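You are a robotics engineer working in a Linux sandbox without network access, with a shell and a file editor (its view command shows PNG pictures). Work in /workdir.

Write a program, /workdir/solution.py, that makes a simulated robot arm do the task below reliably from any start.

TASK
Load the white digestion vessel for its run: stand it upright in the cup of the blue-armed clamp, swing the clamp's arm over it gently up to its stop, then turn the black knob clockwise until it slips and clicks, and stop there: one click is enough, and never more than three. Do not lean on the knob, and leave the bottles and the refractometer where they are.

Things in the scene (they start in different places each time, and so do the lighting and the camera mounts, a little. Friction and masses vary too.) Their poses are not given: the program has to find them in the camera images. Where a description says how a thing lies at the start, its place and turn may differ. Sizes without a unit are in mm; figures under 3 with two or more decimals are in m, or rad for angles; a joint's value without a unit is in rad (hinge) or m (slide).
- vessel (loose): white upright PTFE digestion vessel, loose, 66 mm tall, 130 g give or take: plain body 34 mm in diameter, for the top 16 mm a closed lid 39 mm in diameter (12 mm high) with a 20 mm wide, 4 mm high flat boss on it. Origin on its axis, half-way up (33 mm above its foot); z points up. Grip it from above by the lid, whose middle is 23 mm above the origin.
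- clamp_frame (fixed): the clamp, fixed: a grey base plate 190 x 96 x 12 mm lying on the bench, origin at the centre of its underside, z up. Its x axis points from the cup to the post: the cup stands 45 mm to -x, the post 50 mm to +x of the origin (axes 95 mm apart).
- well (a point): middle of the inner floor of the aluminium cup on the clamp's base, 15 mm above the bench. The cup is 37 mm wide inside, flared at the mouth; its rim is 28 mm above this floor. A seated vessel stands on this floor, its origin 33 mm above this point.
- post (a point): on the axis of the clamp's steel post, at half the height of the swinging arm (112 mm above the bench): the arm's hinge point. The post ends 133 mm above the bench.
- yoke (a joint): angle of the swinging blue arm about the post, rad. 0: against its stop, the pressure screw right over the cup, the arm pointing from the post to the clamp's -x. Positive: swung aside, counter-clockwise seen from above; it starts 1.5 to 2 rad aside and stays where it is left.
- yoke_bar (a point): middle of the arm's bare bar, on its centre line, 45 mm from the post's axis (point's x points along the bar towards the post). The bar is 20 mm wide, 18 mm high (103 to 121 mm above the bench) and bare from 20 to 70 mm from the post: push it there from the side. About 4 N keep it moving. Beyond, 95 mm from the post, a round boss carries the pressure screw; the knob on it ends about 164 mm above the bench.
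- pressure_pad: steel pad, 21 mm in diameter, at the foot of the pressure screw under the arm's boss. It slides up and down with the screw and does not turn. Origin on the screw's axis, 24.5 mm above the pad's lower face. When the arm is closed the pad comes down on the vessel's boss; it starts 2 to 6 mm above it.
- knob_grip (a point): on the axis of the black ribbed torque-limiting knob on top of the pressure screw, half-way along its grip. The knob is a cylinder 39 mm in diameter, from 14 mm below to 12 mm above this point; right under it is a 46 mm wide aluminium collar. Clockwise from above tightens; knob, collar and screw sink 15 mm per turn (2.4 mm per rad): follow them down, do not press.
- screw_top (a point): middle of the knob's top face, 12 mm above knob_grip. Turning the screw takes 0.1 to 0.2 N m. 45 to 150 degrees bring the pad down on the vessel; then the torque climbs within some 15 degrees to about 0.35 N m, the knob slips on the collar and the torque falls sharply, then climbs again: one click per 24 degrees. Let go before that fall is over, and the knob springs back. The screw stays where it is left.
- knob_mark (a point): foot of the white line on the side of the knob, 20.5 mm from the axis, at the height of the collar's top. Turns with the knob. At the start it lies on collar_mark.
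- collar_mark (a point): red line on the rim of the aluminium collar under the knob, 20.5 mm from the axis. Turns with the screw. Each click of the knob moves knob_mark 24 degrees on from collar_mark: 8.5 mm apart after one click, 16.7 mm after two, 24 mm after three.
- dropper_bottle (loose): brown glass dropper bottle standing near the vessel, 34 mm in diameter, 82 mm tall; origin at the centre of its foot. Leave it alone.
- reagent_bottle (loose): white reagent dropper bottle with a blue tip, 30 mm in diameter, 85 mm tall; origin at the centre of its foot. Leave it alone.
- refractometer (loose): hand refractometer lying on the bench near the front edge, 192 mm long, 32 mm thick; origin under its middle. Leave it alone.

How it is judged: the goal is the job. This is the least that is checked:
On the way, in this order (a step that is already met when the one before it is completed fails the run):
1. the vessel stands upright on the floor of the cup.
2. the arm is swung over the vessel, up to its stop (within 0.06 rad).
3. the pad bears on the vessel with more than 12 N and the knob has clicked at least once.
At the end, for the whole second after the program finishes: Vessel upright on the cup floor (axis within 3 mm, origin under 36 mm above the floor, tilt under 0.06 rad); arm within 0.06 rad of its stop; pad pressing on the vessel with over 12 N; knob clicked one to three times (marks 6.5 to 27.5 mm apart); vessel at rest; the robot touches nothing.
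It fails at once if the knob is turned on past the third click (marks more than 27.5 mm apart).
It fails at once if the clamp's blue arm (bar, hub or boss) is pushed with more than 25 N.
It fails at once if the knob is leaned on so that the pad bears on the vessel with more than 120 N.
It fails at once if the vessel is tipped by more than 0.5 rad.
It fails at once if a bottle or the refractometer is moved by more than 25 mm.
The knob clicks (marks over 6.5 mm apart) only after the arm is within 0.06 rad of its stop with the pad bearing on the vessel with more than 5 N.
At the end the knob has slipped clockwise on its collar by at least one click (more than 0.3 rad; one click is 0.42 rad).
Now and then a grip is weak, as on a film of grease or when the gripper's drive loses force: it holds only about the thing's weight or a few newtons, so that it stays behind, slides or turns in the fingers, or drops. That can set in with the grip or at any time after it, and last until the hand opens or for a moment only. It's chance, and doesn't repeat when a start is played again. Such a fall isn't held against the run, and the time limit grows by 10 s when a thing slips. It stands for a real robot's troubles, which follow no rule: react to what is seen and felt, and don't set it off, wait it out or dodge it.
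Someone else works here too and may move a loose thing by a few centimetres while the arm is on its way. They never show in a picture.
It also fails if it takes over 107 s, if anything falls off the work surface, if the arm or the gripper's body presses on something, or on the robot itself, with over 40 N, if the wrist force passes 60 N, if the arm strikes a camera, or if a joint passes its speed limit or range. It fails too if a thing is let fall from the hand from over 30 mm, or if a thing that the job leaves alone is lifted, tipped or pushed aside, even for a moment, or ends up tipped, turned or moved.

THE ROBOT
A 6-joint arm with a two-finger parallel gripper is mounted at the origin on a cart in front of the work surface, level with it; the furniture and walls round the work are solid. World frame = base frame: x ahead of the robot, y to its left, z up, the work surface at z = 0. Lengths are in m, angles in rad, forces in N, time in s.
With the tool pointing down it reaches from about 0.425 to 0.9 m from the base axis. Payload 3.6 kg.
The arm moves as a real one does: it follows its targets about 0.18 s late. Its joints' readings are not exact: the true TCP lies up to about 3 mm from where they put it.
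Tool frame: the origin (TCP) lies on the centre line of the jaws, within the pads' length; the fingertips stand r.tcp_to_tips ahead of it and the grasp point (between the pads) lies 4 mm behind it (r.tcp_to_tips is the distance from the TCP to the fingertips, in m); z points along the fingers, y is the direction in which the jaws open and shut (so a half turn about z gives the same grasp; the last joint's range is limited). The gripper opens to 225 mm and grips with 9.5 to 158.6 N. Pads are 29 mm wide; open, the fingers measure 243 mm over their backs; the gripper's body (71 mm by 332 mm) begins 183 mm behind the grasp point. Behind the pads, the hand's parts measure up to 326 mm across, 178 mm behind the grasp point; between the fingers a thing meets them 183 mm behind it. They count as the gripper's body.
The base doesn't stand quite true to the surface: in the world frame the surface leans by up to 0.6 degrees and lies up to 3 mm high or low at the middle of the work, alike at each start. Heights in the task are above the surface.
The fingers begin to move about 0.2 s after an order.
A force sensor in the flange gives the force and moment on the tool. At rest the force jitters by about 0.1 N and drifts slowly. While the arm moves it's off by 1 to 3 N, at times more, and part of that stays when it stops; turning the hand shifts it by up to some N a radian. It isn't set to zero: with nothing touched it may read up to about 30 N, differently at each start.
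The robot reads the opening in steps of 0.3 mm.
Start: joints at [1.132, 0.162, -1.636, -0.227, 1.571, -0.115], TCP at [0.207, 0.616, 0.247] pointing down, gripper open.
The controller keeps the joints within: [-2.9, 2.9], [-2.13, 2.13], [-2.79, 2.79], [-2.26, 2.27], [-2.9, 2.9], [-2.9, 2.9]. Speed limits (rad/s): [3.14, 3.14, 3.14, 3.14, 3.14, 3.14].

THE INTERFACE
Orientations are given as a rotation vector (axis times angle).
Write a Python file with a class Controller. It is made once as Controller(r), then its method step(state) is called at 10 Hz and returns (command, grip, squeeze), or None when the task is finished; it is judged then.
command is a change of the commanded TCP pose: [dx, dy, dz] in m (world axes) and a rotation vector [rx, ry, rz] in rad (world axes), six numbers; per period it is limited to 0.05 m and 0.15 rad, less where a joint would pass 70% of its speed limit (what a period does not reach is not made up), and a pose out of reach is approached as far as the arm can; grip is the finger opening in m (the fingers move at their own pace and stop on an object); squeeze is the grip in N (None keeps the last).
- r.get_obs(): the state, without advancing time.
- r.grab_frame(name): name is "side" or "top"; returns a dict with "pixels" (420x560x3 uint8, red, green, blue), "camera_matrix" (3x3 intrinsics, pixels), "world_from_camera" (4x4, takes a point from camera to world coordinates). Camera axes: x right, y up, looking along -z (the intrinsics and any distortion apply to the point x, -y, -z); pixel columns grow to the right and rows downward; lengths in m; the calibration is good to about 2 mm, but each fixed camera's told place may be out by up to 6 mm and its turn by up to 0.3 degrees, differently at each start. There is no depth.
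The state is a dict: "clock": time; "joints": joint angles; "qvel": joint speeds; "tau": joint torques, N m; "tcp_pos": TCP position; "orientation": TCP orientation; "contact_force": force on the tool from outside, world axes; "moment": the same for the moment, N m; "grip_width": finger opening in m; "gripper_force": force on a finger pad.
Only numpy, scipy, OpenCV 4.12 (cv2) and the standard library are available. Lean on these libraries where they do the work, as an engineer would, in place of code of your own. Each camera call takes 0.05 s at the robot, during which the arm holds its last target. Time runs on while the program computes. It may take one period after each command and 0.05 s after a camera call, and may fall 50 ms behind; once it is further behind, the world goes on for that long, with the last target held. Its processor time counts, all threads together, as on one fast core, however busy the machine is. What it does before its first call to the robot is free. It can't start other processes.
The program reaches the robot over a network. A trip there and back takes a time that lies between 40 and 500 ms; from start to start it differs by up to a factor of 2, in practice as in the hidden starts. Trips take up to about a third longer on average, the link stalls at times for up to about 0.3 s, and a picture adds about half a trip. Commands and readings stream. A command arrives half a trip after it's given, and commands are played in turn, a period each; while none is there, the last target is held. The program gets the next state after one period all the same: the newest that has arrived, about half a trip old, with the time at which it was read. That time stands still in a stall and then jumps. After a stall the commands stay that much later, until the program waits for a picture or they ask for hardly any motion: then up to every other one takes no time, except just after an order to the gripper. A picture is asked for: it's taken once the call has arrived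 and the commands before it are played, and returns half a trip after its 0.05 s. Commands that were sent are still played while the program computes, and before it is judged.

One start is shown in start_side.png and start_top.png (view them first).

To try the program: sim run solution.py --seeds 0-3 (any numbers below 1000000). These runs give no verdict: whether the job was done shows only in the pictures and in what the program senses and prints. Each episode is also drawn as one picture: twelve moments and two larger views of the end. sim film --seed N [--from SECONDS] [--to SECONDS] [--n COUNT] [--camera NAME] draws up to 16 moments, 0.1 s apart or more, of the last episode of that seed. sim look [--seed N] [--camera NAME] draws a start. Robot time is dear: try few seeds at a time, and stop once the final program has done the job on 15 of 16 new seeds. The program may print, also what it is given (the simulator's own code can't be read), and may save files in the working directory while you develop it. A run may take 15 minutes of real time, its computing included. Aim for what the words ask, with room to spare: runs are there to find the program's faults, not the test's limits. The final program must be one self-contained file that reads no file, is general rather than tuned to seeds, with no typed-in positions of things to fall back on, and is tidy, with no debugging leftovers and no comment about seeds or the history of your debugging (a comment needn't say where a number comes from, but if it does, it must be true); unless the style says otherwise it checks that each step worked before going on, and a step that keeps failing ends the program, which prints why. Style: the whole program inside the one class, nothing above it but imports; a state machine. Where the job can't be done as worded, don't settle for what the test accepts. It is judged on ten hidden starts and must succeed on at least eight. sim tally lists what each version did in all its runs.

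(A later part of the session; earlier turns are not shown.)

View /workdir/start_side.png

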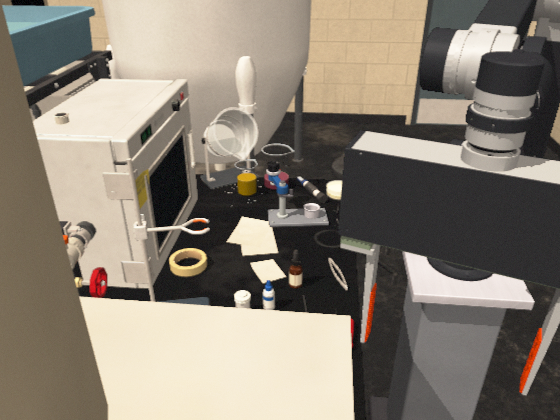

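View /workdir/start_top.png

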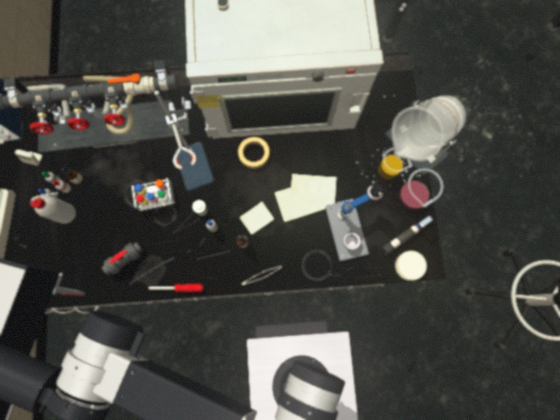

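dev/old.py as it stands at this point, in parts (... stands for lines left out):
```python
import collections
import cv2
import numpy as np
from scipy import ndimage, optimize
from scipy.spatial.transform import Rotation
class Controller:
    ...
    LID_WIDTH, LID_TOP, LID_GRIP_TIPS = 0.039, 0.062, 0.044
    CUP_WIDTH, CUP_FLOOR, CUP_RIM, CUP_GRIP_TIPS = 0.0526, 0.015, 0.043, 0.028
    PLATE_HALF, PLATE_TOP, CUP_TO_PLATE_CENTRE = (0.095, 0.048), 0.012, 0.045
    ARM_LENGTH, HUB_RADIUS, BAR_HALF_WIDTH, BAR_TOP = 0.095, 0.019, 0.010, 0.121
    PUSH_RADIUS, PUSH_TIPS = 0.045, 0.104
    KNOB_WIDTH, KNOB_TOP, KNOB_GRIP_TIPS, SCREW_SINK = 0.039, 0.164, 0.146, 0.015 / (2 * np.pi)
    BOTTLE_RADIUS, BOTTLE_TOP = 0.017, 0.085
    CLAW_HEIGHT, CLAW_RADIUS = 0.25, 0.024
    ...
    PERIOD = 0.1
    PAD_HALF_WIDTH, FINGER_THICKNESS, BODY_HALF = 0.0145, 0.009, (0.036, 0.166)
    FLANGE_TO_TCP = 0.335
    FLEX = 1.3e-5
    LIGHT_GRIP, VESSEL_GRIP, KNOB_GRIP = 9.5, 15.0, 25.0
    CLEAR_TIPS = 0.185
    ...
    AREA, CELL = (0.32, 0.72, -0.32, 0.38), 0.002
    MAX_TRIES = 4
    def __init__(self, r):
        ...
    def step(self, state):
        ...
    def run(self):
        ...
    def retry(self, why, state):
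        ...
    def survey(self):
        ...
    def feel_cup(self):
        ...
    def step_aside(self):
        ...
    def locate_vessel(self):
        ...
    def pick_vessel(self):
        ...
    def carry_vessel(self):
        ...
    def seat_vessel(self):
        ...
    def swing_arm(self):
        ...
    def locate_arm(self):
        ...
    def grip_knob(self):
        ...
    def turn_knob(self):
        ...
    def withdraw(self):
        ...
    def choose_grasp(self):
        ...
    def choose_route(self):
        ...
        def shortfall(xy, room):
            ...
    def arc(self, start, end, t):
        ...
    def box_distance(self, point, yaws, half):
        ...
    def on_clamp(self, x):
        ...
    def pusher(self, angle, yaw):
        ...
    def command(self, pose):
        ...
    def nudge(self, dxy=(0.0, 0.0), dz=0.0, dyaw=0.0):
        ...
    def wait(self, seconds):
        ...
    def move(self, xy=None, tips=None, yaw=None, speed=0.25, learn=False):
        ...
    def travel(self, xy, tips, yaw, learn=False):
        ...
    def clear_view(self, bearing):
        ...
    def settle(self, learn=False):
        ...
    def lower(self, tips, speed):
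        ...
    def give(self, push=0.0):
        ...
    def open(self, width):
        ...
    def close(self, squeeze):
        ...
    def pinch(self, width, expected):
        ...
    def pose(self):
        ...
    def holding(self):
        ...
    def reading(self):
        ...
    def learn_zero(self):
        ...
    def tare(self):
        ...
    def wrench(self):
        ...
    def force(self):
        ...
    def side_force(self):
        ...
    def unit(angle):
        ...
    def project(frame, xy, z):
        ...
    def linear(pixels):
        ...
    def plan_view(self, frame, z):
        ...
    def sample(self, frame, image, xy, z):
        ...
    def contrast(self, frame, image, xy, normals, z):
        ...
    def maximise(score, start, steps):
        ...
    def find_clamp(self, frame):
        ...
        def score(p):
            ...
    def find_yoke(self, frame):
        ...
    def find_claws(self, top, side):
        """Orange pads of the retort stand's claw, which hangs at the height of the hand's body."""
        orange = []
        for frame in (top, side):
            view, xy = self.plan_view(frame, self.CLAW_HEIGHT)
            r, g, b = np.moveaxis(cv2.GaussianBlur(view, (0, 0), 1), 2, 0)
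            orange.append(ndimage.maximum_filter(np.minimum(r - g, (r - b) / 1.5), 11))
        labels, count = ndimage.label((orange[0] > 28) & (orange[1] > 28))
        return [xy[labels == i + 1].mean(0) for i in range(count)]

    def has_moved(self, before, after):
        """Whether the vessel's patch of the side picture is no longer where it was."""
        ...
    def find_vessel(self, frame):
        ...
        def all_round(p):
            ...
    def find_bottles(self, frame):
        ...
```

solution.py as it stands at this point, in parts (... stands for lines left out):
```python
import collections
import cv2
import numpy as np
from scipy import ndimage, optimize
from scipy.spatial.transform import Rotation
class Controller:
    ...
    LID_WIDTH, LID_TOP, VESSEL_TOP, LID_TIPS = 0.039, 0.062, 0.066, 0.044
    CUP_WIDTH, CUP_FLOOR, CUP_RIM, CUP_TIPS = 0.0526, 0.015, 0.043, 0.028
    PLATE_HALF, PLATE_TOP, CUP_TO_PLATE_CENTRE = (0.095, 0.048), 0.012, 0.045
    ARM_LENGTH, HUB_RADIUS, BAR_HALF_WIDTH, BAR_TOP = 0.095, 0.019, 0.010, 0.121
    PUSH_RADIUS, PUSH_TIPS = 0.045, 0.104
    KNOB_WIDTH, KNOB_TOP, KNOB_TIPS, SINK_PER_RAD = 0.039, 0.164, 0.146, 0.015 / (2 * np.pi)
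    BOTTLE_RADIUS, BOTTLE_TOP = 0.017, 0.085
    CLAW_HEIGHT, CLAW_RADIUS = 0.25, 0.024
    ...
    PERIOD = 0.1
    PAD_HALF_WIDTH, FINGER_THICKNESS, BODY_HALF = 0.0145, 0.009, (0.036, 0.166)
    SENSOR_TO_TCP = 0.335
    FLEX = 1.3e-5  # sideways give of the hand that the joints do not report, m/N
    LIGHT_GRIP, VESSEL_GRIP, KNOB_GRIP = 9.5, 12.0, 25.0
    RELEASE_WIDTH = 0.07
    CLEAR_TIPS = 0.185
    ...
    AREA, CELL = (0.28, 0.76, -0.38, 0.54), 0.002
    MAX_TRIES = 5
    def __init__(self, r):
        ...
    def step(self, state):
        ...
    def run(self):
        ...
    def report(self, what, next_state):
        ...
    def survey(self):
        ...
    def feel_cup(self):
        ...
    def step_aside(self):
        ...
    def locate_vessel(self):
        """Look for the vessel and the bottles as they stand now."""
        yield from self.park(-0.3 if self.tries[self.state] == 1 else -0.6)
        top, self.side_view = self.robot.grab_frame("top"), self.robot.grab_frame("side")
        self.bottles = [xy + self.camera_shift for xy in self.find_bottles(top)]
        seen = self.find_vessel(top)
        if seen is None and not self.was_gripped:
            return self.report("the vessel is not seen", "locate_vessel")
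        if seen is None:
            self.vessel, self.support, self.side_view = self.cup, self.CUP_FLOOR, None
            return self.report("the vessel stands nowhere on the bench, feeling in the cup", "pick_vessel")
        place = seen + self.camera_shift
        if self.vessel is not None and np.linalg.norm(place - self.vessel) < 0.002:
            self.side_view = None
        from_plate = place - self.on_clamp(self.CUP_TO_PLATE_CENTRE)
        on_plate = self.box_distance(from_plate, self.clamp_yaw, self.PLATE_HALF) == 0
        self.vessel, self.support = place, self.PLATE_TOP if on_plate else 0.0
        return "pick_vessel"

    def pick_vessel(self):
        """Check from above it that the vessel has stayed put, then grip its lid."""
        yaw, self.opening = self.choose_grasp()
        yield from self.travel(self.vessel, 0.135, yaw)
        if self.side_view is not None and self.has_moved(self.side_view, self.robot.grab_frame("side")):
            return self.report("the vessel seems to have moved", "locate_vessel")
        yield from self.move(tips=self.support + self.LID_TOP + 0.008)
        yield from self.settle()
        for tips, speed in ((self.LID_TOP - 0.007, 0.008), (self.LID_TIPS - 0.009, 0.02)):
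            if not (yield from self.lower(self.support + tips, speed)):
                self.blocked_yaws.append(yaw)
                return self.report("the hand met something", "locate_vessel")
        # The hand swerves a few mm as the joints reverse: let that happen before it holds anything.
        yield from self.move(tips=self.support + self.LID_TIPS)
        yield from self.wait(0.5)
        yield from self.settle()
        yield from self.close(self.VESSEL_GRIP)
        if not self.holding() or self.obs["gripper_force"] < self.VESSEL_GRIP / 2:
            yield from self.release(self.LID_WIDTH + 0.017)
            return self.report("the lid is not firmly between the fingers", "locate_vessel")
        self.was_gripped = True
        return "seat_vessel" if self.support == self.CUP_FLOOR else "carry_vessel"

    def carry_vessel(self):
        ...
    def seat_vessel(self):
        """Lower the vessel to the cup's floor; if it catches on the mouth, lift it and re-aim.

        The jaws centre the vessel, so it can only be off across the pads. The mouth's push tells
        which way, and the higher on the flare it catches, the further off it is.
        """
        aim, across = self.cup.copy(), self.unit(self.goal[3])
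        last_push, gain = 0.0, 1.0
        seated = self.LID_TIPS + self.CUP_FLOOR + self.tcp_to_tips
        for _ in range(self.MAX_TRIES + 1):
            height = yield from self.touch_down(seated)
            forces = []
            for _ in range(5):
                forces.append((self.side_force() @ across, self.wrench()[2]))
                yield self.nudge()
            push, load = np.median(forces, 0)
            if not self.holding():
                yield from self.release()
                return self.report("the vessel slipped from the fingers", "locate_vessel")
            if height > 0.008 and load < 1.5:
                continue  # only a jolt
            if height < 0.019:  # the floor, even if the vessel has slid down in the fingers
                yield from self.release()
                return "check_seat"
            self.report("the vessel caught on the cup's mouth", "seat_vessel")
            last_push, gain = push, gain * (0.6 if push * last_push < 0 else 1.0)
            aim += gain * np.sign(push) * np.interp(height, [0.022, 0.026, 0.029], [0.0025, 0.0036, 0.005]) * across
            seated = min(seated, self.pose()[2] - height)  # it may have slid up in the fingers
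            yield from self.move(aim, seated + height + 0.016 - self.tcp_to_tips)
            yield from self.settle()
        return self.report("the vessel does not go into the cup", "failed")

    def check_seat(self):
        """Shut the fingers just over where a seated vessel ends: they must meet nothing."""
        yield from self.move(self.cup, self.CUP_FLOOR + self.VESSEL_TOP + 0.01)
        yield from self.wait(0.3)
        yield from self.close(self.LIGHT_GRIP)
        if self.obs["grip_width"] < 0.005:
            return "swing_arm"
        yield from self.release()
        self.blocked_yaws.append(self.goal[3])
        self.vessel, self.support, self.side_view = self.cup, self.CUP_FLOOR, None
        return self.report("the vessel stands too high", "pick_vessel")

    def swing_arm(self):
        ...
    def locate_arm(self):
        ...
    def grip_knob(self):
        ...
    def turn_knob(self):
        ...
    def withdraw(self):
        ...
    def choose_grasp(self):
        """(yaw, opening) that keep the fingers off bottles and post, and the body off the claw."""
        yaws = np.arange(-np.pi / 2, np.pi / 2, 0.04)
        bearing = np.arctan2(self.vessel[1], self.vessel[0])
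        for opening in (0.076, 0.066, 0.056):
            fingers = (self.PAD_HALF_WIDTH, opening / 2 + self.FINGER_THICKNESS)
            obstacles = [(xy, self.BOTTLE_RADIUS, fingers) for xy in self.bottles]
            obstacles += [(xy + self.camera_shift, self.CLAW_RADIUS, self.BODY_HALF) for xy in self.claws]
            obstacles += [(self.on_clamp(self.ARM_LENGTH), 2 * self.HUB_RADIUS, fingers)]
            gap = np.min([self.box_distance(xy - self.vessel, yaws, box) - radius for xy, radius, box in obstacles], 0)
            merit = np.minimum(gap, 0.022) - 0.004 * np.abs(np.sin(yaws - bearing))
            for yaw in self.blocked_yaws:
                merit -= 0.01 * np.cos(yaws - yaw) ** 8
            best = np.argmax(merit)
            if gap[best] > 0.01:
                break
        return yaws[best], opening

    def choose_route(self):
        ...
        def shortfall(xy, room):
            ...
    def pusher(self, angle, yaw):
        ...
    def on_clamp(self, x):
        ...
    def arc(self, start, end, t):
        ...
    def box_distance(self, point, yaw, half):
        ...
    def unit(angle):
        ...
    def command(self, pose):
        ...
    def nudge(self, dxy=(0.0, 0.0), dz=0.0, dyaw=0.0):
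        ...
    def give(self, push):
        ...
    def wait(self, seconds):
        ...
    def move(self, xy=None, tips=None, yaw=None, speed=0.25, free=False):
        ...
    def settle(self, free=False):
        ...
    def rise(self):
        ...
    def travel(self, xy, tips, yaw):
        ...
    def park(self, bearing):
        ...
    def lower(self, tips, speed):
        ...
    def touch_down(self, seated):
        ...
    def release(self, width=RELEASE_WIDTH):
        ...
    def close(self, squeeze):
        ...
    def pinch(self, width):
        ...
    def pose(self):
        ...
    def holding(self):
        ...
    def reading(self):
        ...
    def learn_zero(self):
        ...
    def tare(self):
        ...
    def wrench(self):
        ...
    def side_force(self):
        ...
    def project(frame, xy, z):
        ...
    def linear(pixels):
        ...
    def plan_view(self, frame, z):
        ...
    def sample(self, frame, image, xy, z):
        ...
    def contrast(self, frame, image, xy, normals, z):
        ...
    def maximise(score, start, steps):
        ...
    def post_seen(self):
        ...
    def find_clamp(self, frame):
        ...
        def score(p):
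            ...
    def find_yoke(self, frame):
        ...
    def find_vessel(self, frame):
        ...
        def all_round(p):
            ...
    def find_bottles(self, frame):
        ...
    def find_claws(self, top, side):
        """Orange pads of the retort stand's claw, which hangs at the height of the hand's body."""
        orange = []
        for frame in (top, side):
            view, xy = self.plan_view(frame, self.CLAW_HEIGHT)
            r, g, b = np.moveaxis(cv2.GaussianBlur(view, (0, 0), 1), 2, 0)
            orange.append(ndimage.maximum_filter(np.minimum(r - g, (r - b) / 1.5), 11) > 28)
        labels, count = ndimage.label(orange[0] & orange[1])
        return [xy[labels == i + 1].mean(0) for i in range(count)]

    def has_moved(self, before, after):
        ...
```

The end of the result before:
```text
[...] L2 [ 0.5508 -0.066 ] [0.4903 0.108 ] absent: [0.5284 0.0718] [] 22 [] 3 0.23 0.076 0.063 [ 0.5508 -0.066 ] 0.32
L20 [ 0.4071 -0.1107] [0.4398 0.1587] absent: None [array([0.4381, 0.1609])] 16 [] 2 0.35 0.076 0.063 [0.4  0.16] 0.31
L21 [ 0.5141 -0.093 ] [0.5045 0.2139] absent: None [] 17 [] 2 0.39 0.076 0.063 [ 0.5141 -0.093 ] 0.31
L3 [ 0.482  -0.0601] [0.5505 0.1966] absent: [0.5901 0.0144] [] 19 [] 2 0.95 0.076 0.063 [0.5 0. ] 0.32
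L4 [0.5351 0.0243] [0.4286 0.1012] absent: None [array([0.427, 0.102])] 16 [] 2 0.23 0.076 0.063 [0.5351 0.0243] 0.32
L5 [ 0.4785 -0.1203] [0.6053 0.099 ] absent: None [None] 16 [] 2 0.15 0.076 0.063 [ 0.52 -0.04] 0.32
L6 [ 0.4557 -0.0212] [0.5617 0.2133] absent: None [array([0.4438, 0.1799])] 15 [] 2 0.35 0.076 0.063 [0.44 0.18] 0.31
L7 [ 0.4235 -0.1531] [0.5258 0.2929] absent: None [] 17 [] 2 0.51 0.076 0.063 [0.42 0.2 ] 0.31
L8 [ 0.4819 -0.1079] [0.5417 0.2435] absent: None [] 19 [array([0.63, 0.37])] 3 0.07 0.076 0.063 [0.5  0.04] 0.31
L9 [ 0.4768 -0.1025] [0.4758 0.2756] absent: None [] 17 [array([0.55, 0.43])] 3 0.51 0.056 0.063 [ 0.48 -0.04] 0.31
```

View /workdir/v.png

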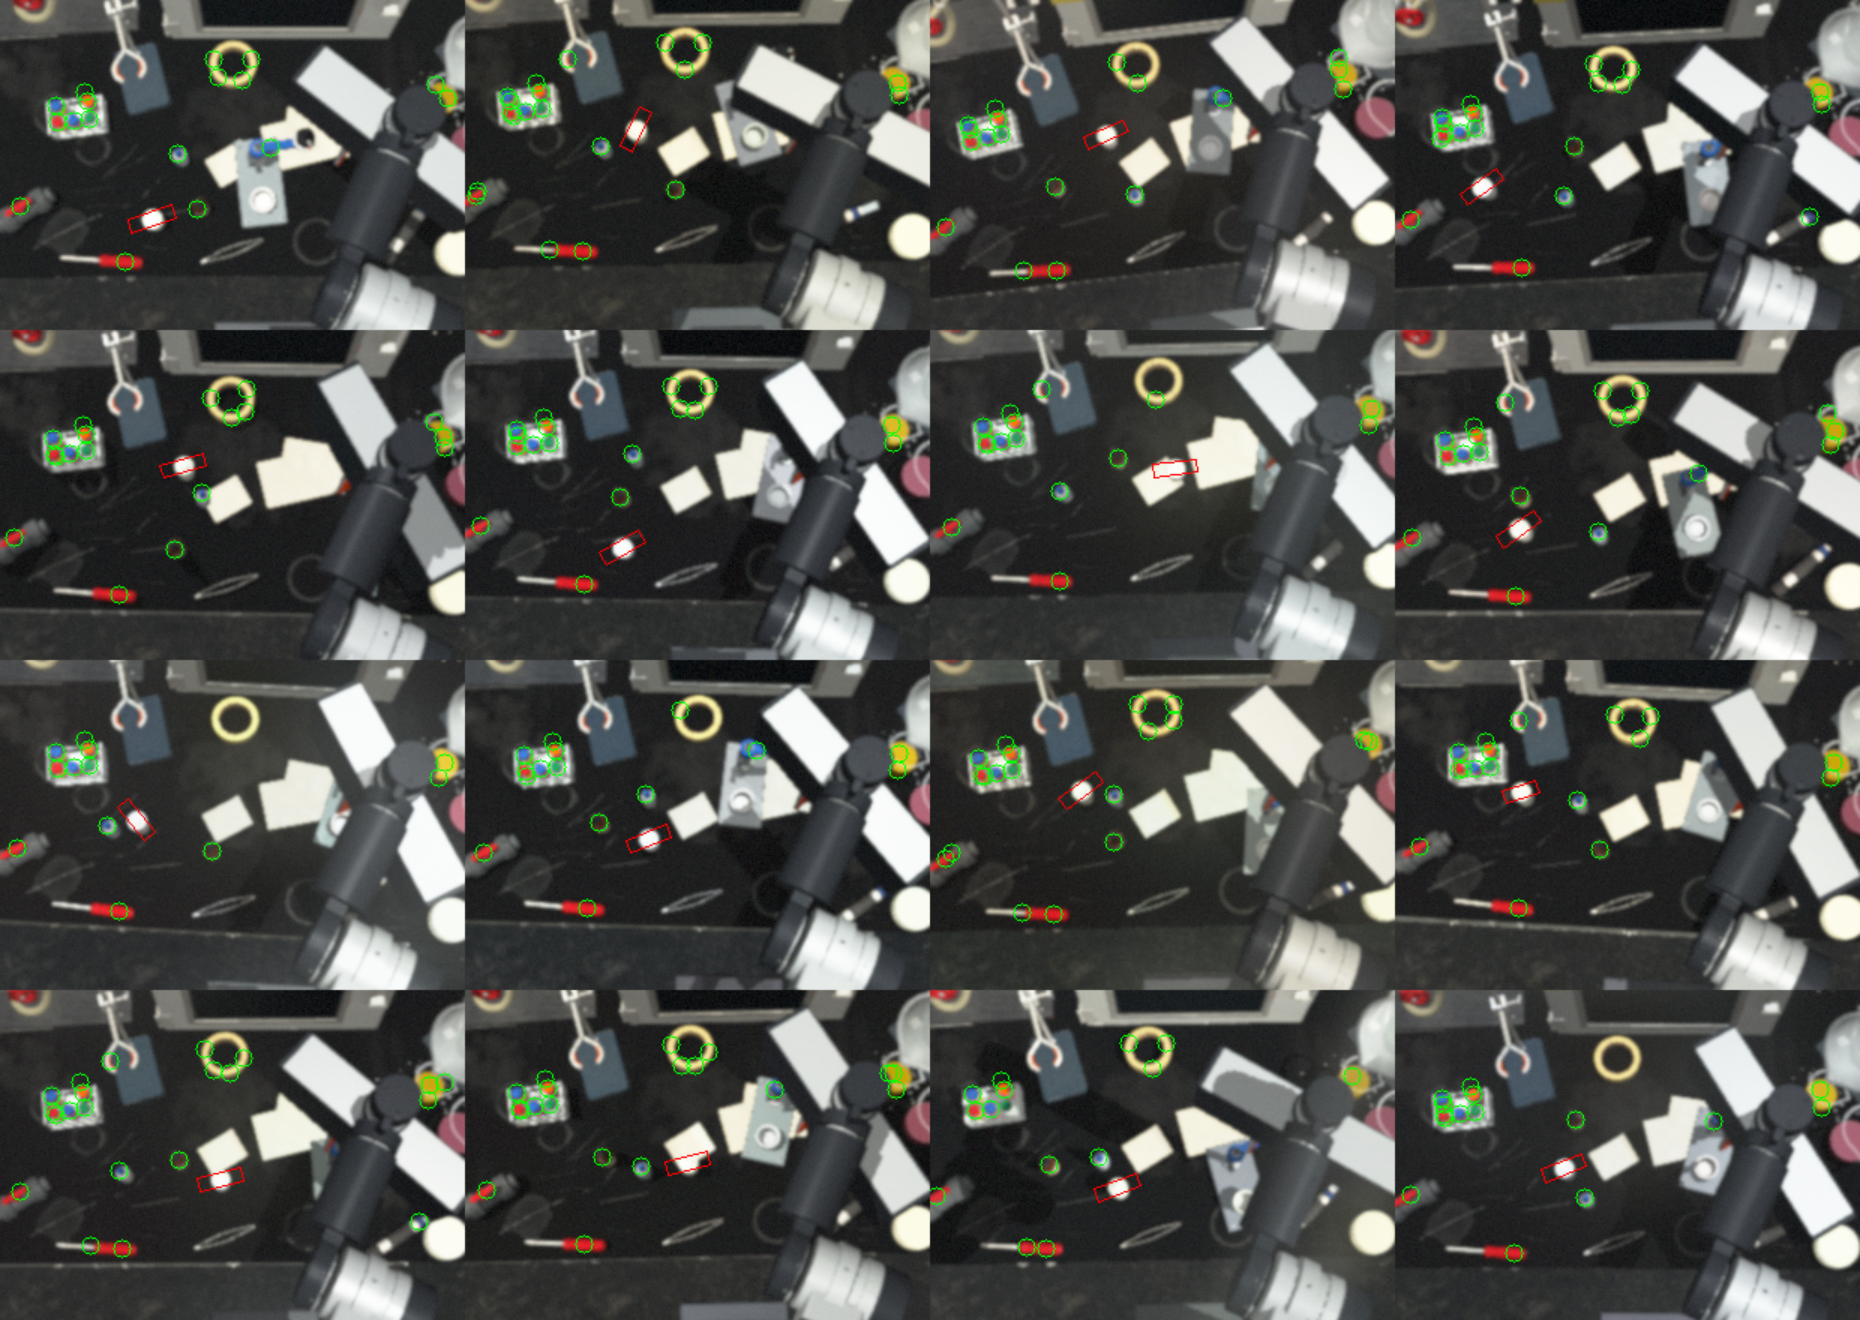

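```bash
cd /workdir; python3 - <<'E'
s=open('solution.py').read()
def rep(a,b):
    global s
    assert a in s,a
    s=s.replace(a,b)
rep("""            gap = np.min([self.box_distance(xy - self.vessel, yaws, box) - radius for xy, radius, box in obstacles], 0)
            merit = np.minimum(gap, 0.022) - 0.004 * np.abs(np.sin(yaws - bearing))
            for yaw in self.blocked_yaws:
                merit -= 0.01 * np.cos(yaws - yaw) ** 8
            best = np.argmax(merit)
            if gap[best] > 0.01:
""","""            gaps = np.array([self.box_distance(xy - self.vessel, yaws, box) - radius for xy, radius, box in obstacles])
            cost = (np.clip(1 - gaps / 0.025, 0.0, None) ** 2).sum(0) + 0.05 * np.abs(np.sin(yaws - bearing))
            for yaw in self.blocked_yaws:
                cost += 0.3 * np.cos(yaws - yaw) ** 8
            best = np.argmin(cost)
            if gaps[:, best].min() > 0.01:
""")
rep("""            orange.append(ndimage.maximum_filter(np.minimum(r - g, (r - b) / 1.5), 11) > 28)
        labels, count = ndimage.label(orange[0] & orange[1])
        return [xy[labels == i + 1].mean(0) for i in range(count)]
""","""            orange.append(ndimage.maximum_filter(np.minimum(r - g, (r - b) / 1.5), 11))
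        # From above the thin pads look pale; anything vivid there is a cap or a handle.
        vivid = ndimage.maximum_filter(orange[0], 9) > 85
        labels, count = ndimage.label((orange[0] > 28) & (orange[1] > 28) & ~vivid)
        return [xy[labels == i + 1].mean(0) for i in range(count)]
""")
rep("""            self.vessel, self.support, self.side_view = self.cup, self.CUP_FLOOR, None
            return self.report("the vessel stands nowhere on the bench, feeling in the cup", "pick_vessel")
""","""            return self.report("the vessel stands nowhere on the bench", "try_cup")
""")
rep("""        self.vessel, self.support, self.side_view = self.cup, self.CUP_FLOOR, None
        return self.report("the vessel stands too high", "pick_vessel")
""","""        return self.report("the vessel stands too high", "try_cup")
""")
rep("""                yield from self.release()
                return self.report("the vessel slipped from the fingers", "locate_vessel")
""","""                yield from self.release()
                return self.report("the vessel slipped from the fingers", "try_cup")
""")
rep("""    def pick_vessel(self):
""","""    def try_cup(self):
        \"\"\"The vessel may have dropped into the cup: grip it there and press it home.\"\"\"
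        self.vessel, self.support, self.side_view = self.cup, self.CUP_FLOOR, None
        yield self.nudge()
        return "pick_vessel"

    def pick_vessel(self):
""")
open('solution.py','w').write(s)
E
python3 dev/t5.py | sed 's/absent.*\] \([0-9]* \[\)/\1/'
```

```text
0 [0.4537 0.0361] [0.4105 0.2648] 21 [] 2 0.59 0.076 0.063 [0.48 0.32] 0.35
1 [ 0.557  -0.0416] [0.5673 0.2099] 25 [] 2 1.15 0.076 0.063 [0.56 0.08] 0.32
2 [ 0.5508 -0.066 ] [0.4748 0.1173] 23 [] 3 0.23 0.076 0.063 [ 0.5508 -0.066 ] 0.33
3 [ 0.482  -0.0601] [0.5632 0.175 ] 19 [] 2 0.83 0.076 0.063 [0.52 0.06] 0.32
4 [0.5351 0.0246] [0.4286 0.1013] 18 [] 2 0.23 0.076 0.063 [0.5351 0.0246] 0.33
5 [ 0.4785 -0.1202] [0.6053 0.0991] 17 [] 2 0.15 0.076 0.063 [ 0.52 -0.04] 0.32
6 [ 0.4557 -0.0213] [0.5617 0.2135] 15 [] 2 0.35 0.076 0.063 [0.44 0.18] 0.33
7 [ 0.4233 -0.1531] [0.5257 0.2928] 19 [] 2 0.51 0.076 0.063 [0.42 0.2 ] 0.32
8 [ 0.4822 -0.1078] [0.5329 0.2306] 21 [] 2 -0.05 0.076 0.063 [ 0.48 -0.08] 0.32
9 [ 0.4768 -0.1026] [0.495  0.2865] 20 [] 2 0.51 0.076 0.063 [0.5  0.04] 0.38
10 [ 0.5433 -0.0398] [0.5933 0.1808] 21 [] 2 0.31 0.076 0.063 [ 0.5433 -0.0398] 0.35
11 [ 0.3815 -0.1832] [0.585  0.1932] 20 [] 2 0.31 0.076 0.063 [ 0.42 -0.14] 0.36
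12 [ 0.5202 -0.0962] [0.3964 0.2364] 22 [] 2 0.55 0.076 0.063 [ 0.5202 -0.0962] 0.36
13 [ 0.5192 -0.1488] [0.5718 0.0936] 21 [] 2 0.15 0.076 0.063 [ 0.5192 -0.1488] 0.35
14 [ 0.4591 -0.0552] [0.4533 0.3164] 22 [] 2 0.63 0.076 0.10500000000000001 [ 0.46 -0.04] 0.35
15 [ 0.5288 -0.1397] [0.5083 0.2955] 19 [] 2 -0.85 0.076 0.063 [ 0.5288 -0.1397] 0.35
16 [ 0.5627 -0.0097] [0.4473 0.1944] 19 [] 2 0.43 0.076 0.063 [ 0.5627 -0.0097] 0.35
17 [ 0.4403 -0.1314] [0.5703 0.2602] 20 [] 2 0.63 0.076 0.063 [0.36 0.24] 0.35
18 [ 0.5562 -0.0742] [0.5392 0.3183] 23 [] 2 0.55 0.076 0.063 [0.48 0.22] 0.35
19 [ 0.4273 -0.1391] [0.4654 0.1136] 22 [] 3 0.23 0.076 0.063 [ 0.4273 -0.1391] 0.35
20 [ 0.407  -0.1108] [0.461 0.143] 20 [] 2 0.31 0.076 0.063 [0.4  0.16] 0.35
21 [ 0.5142 -0.0929] [0.5046 0.2139] 19 [] 2 0.39 0.076 0.063 [ 0.5142 -0.0929] 0.35
L0 [0.4536 0.0361] [0.4105 0.2648] 20 [array([ 0.53, -0.35]), array([ 0.62, -0.3 ])] 4 0.59 0.076 0.063 [0.48 0.32] 0.35
L1 [ 0.5569 -0.0417] [0.5672 0.2099] 22 [] 2 1.15 0.076 0.063 [0.56 0.08] 0.36
L10 [ 0.5433 -0.0397] [0.5933 0.1808] 21 [] 2 0.31 0.076 0.063 [ 0.5433 -0.0397] 0.35
L101 [ 0.446  -0.1001] [0.4931 0.3878] 21 [] 2 0.59 0.076 0.063 [0.38 0.22] 0.37
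L11 [ 0.3814 -0.1833] [0.5849 0.1932] 20 [] 2 0.31 0.076 0.063 [ 0.42 -0.14] 0.36
L12 [ 0.5202 -0.0962] [0.3964 0.2364] 19 [] 2 0.55 0.076 0.063 [ 0.5202 -0.0962] 0.37
L13 [ 0.5191 -0.1488] [0.5541 0.0654] 17 [] 2 0.11 0.076 0.063 [ 0.5191 -0.1488] 0.35
L14 [ 0.4587 -0.0549] [0.4533 0.3164] 21 [] 2 0.63 0.076 0.10500000000000001 [ 0.46 -0.04] 0.35
L15 [ 0.5289 -0.1397] [0.5083 0.2955] 14 [] 2 -0.85 0.076 0.063 [ 0.5289 -0.1397] 0.35
L16 [ 0.5627 -0.0094] [0.4671 0.1899] 18 [] 2 0.39 0.076 0.063 [ 0.5627 -0.0094] 0.38
L17 [ 0.4403 -0.1312] [0.5703 0.2602] 20 [] 2 0.63 0.076 0.063 [0.36 0.24] 0.35
L18 [ 0.5561 -0.0742] [0.5695 0.3349] 19 [] 2 -0.01 0.076 0.063 [0.46 0.26] 0.35
L19 [ 0.4272 -0.1389] [0.4654 0.1136] 23 [] 3 0.23 0.076 0.063 [ 0.4272 -0.1389] 0.35
L2 [ 0.5508 -0.066 ] [0.4903 0.108 ] 22 [] 3 0.23 0.076 0.063 [ 0.5508 -0.066 ] 0.35
L20 [ 0.4071 -0.1107] [0.4398 0.1587] 16 [] 2 0.35 0.076 0.063 [0.4  0.16] 0.34
L21 [ 0.5141 -0.093 ] [0.5045 0.2139] 17 [] 2 0.39 0.076 0.063 [ 0.5141 -0.093 ] 0.35
L3 [ 0.482  -0.0601] [0.5505 0.1966] 19 [] 2 0.95 0.076 0.063 [0.5 0. ] 0.35
L4 [0.5351 0.0243] [0.4286 0.1012] 16 [] 2 0.23 0.076 0.063 [0.5351 0.0243] 0.34
L5 [ 0.4785 -0.1203] [0.6053 0.099 ] 16 [] 2 0.15 0.076 0.063 [ 0.52 -0.04] 0.35
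L6 [ 0.4557 -0.0212] [0.5617 0.2133] 15 [] 2 0.35 0.076 0.063 [0.44 0.18] 0.35
L7 [ 0.4235 -0.1531] [0.5258 0.2929] 17 [] 2 0.51 0.076 0.063 [0.42 0.2 ] 0.34
L8 [ 0.4819 -0.1079] [0.5417 0.2435] 19 [] 2 0.03 0.076 0.063 [0.5  0.04] 0.35
L9 [ 0.4768 -0.1025] [0.4758 0.2756] 17 [] 2 0.47 0.056 0.063 [ 0.48 -0.04] 0.35
```

```bash
cd /workdir; sim run solution.py --seeds 101 | grep -v drawn; sim run solution.py --seeds 200-207 | grep -v "printed"
```

```text
seed 101: ran (75.97 s, 0.05 s of it while the program computed)
  peaks (forces smoothed over 0.04 s; joint_speed as a share of its limit): {'wrist_N': 27.37, 'joint_speed': 0.42}
  printed:
    74.4 s, withdraw: the vessel is clamped and the knob has clicked -> done
1 run
seed 200: ran (73.66 s)
  peaks (forces smoothed over 0.04 s; joint_speed as a share of its limit): {'wrist_N': 27.12, 'joint_speed': 0.42}
    72.1 s, withdraw: the vessel is clamped and the knob has clicked -> done
seed 201: ran (70.46 s)
  peaks (forces smoothed over 0.04 s; joint_speed as a share of its limit): {'wrist_N': 23.33, 'joint_speed': 0.41}
    69.0 s, withdraw: the vessel is clamped and the knob has clicked -> done
seed 202: ran (67.59 s, 0.06 s of it while the program computed)
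  peaks (forces smoothed over 0.04 s; joint_speed as a share of its limit): {'wrist_N': 25.37, 'joint_speed': 0.42}
    66.1 s, withdraw: the vessel is clamped and the knob has clicked -> done
seed 203: ran (80.45 s, 0.06 s of it while the program computed)
  peaks (forces smoothed over 0.04 s; joint_speed as a share of its limit): {'wrist_N': 26.67, 'joint_speed': 0.41}; upsets: ['vessel was moved 23 mm at 16.9 s']
    18.3 s, pick_vessel: the vessel seems to have moved -> locate_vessel
    78.9 s, withdraw: the vessel is clamped and the knob has clicked -> done
seed 204: ran (69.63 s, 0.16 s of it while the program computed)
  peaks (forces smoothed over 0.04 s; joint_speed as a share of its limit): {'wrist_N': 26.28, 'joint_speed': 0.41}
    68.2 s, withdraw: the vessel is clamped and the knob has clicked -> done
seed 205: ran (70.63 s, 0.1 s of it while the program computed)
  peaks (forces smoothed over 0.04 s; joint_speed as a share of its limit): {'wrist_N': 15.11, 'joint_speed': 0.41}; upsets: ['vessel was moved 21 mm at 2.8 s']
    69.2 s, withdraw: the vessel is clamped and the knob has clicked -> done
seed 206: ran (71.5 s, 0.13 s of it while the program computed)
  peaks (forces smoothed over 0.04 s; joint_speed as a share of its limit): {'wrist_N': 16.13, 'joint_speed': 0.43}; upsets: ['vessel was moved 22 mm at 2.6 s']
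    13.6 s, locate_vessel: the vessel is not seen -> locate_vessel
    70.0 s, withdraw: the vessel is clamped and the knob has clicked -> done
seed 207: ran (68.72 s, 0.11 s of it while the program computed)
  peaks (forces smoothed over 0.04 s; joint_speed as a share of its limit): {'wrist_N': 25.11, 'joint_speed': 0.41}; upsets: ['vessel was moved 16 mm at 2.2 s']
    67.3 s, withdraw: the vessel is clamped and the knob has clicked -> done
seed 200 drawn, picture: /workdir/pics/film_79_200.png
seed 201 drawn, picture: /workdir/pics/film_79_201.png
seed 202 drawn, picture: /workdir/pics/film_79_202.png
seed 203 drawn, picture: /workdir/pics/film_79_203.png
seed 204 drawn, picture: /workdir/pics/film_79_204.png
seed 205 drawn, picture: /workdir/pics/film_79_205.png
seed 206 drawn, picture: /workdir/pics/film_79_206.png
seed 207 drawn, picture: /workdir/pics/film_79_207.png
8 run
```

```bash
cd /workdir; sim film --seed 206 --from 13 --to 15.4 --n 4 --camera top; sim run solution.py --seeds 208-215 | grep -v "printed"; sim tally | tail -3
```

View /workdir/pics/film_79_206.png

```text
picture: /workdir/pics/part_2_206.png
seed 208: ran (72.4 s, 0.12 s of it while the program computed)
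  peaks (forces smoothed over 0.04 s; joint_speed as a share of its limit): {'wrist_N': 20.15, 'joint_speed': 0.42}
    70.9 s, withdraw: the vessel is clamped and the knob has clicked -> done
seed 209: ran (66.13 s, 0.13 s of it while the program computed)
  peaks (forces smoothed over 0.04 s; joint_speed as a share of its limit): {'wrist_N': 26.68, 'joint_speed': 0.41}
    64.6 s, withdraw: the vessel is clamped and the knob has clicked -> done
seed 210: ran (73.11 s, 0.16 s of it while the program computed)
  peaks (forces smoothed over 0.04 s; joint_speed as a share of its limit): {'wrist_N': 26.43, 'joint_speed': 0.42}; upsets: ['vessel was moved 23 mm at 2.4 s']
    71.6 s, withdraw: the vessel is clamped and the knob has clicked -> done
seed 211: ran (69.81 s, 0.16 s of it while the program computed)
  peaks (forces smoothed over 0.04 s; joint_speed as a share of its limit): {'wrist_N': 17.77, 'joint_speed': 0.42}; upsets: ['vessel was moved 22 mm at 2.8 s']
    68.3 s, withdraw: the vessel is clamped and the knob has clicked -> done
seed 212: ran (69.38 s, 0.05 s of it while the program computed)
  peaks (forces smoothed over 0.04 s; joint_speed as a share of its limit): {'wrist_N': 25.77, 'joint_speed': 0.42}
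    67.9 s, withdraw: the vessel is clamped and the knob has clicked -> done
seed 213: ran (72.99 s, 0.05 s of it while the program computed)
  peaks (forces smoothed over 0.04 s; joint_speed as a share of its limit): {'wrist_N': 27.74, 'joint_speed': 0.41}
    71.5 s, withdraw: the vessel is clamped and the knob has clicked -> done
seed 214: ran (67.55 s)
  peaks (forces smoothed over 0.04 s; joint_speed as a share of its limit): {'wrist_N': 27.16, 'joint_speed': 0.42}; upsets: ['vessel was moved 24 mm at 2.4 s']
    66.0 s, withdraw: the vessel is clamped and the knob has clicked -> done
seed 215: ran (71.01 s, 0.17 s of it while the program computed)
  peaks (forces smoothed over 0.04 s; joint_speed as a share of its limit): {'wrist_N': 23.01, 'joint_speed': 0.42}; upsets: ['vessel was moved 25 mm at 2.0 s']
    69.5 s, withdraw: the vessel is clamped and the knob has clicked -> done
seed 208 drawn, picture: /workdir/pics/film_87_208.png
seed 209 drawn, picture: /workdir/pics/film_87_209.png
seed 210 drawn, picture: /workdir/pics/film_87_210.png
seed 211 drawn, picture: /workdir/pics/film_87_211.png
seed 212 drawn, picture: /workdir/pics/film_87_212.png
seed 213 drawn, picture: /workdir/pics/film_87_213.png
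seed 214 drawn, picture: /workdir/pics/film_87_214.png
seed 215 drawn, picture: /workdir/pics/film_87_215.png
8 run
version 15, solution.py: 8 runs, on seeds 100-107; peak wrist force 27 N, highest fall 0 mm, largest shift of a thing to be left alone 0 mm
version 16, dev/logged.py: 1 runs, on seeds 101; peak wrist force 27 N, highest fall 0 mm, largest shift of a thing to be left alone 0 mm
version 17, solution.py as it stands: 17 runs, on seeds 101,200-215; peak wrist force 28 N, highest fall 0 mm, largest shift of a thing to be left alone 0 mm
```

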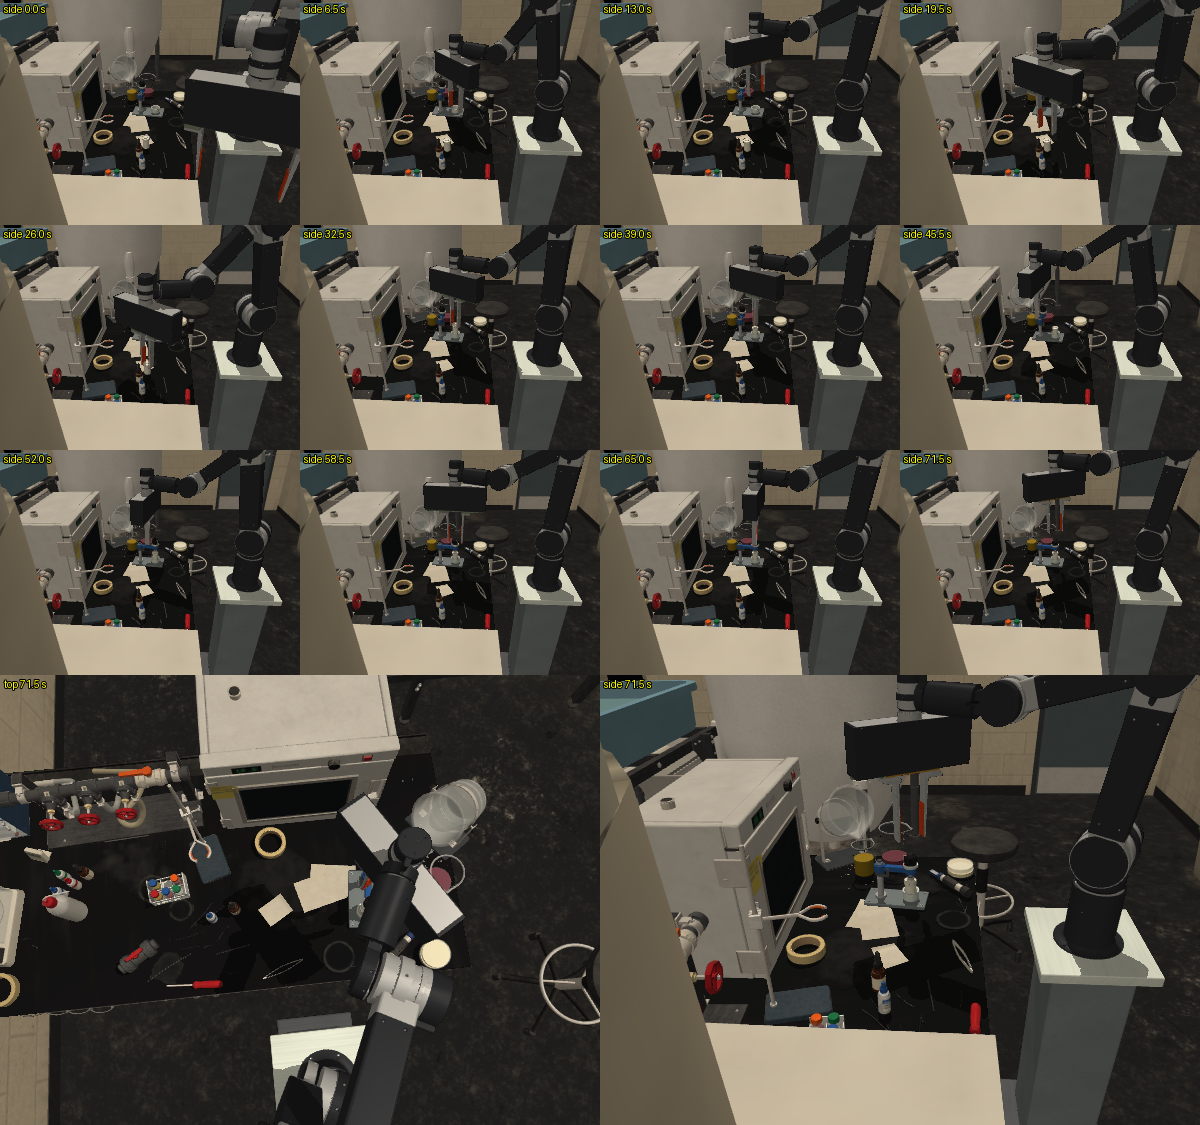

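```bash
cd /workdir; python3 - <<'E'
import cv2,glob,numpy as np
ims=[]
for s in range(200,216):
    im=cv2.imread(glob.glob(f'pics/film_*_{s}.png')[0])[675:,600:]
    c=cv2.resize(im[150:330,215:395],None,fx=2.6,fy=2.6,interpolation=cv2.INTER_CUBIC);cv2.putText(c,str(s),(5,20),0,.7,(0,255,255),2);ims.append(c)
cv2.imwrite('v.png',np.vstack([np.hstack(ims[i:i+4]) for i in range(0,16,4)]))
E
grep -n "print\|seed\|open(" solution.py; awk 'length>120' solution.py | wc -l; wc -l solution.py
```

View /workdir/v.png

View /workdir/pics/part_2_206.png

```text
78:        print(f"{self.obs['clock']:.1f} s, {self.state}: {what} -> {next_state}")
1
676 solution.py
```

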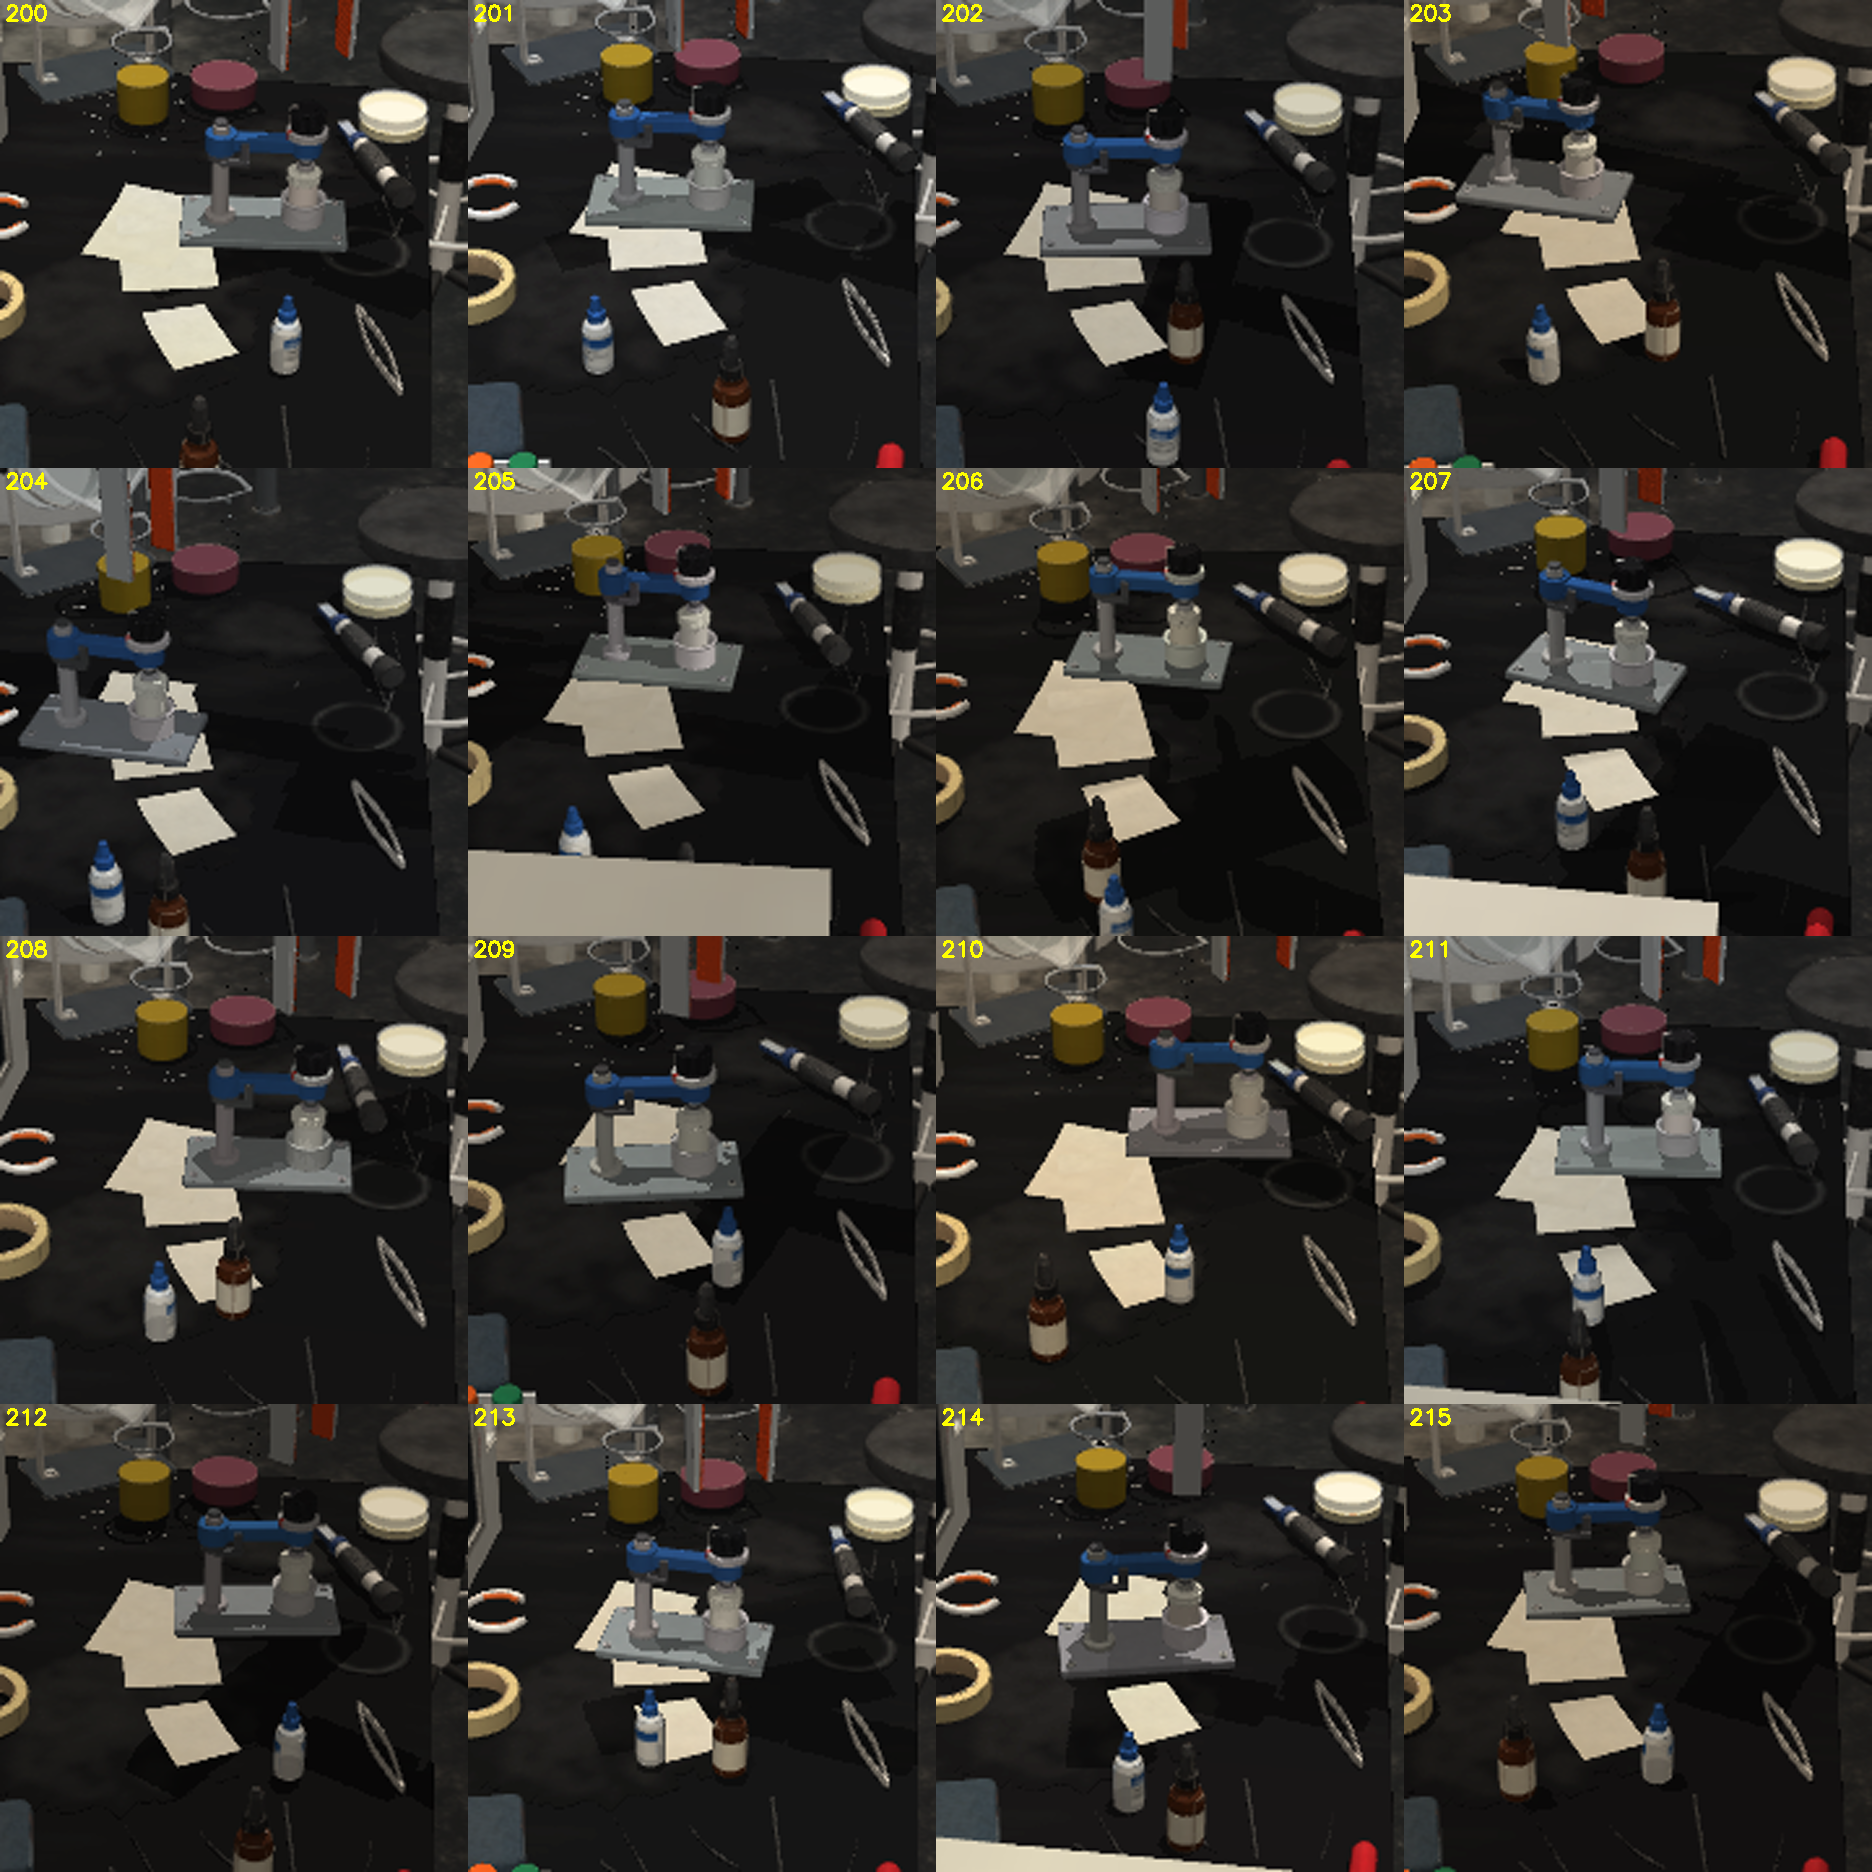

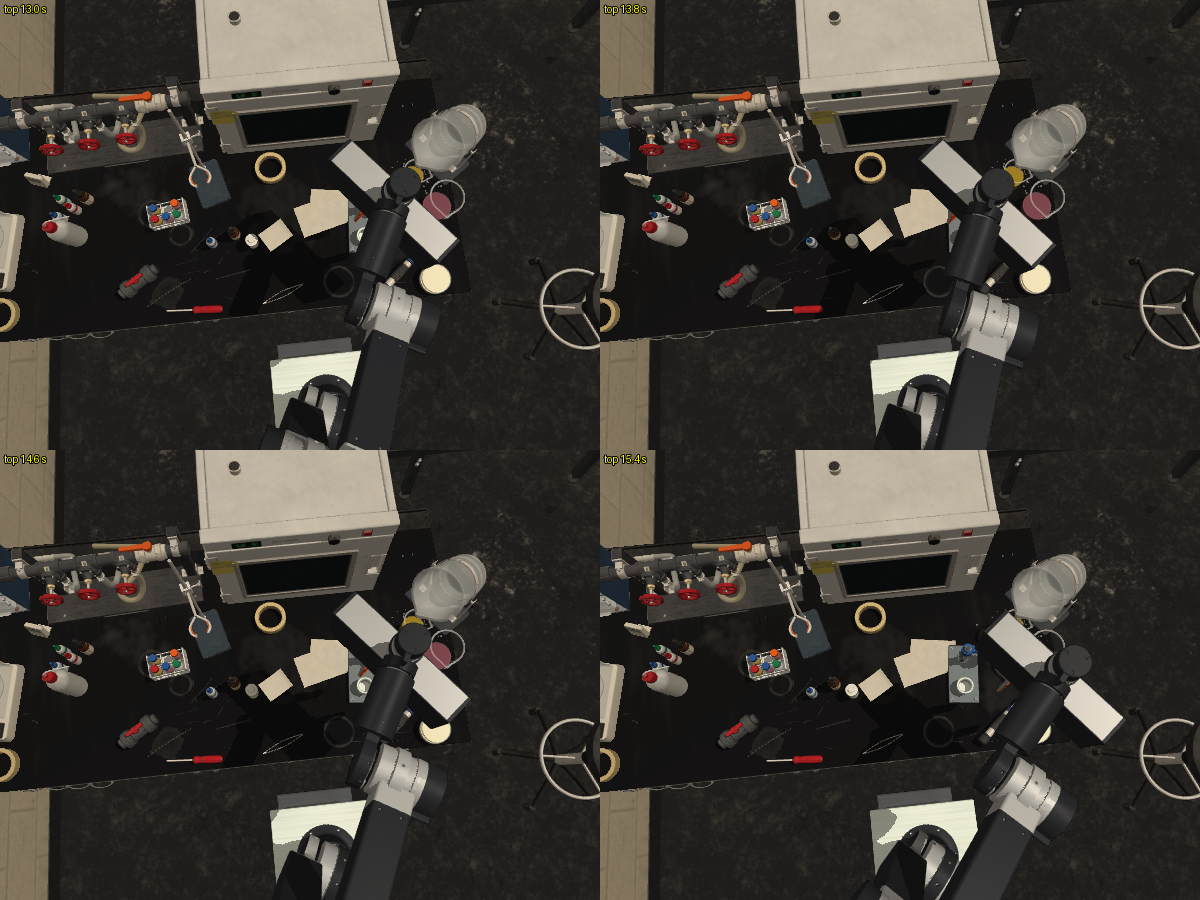

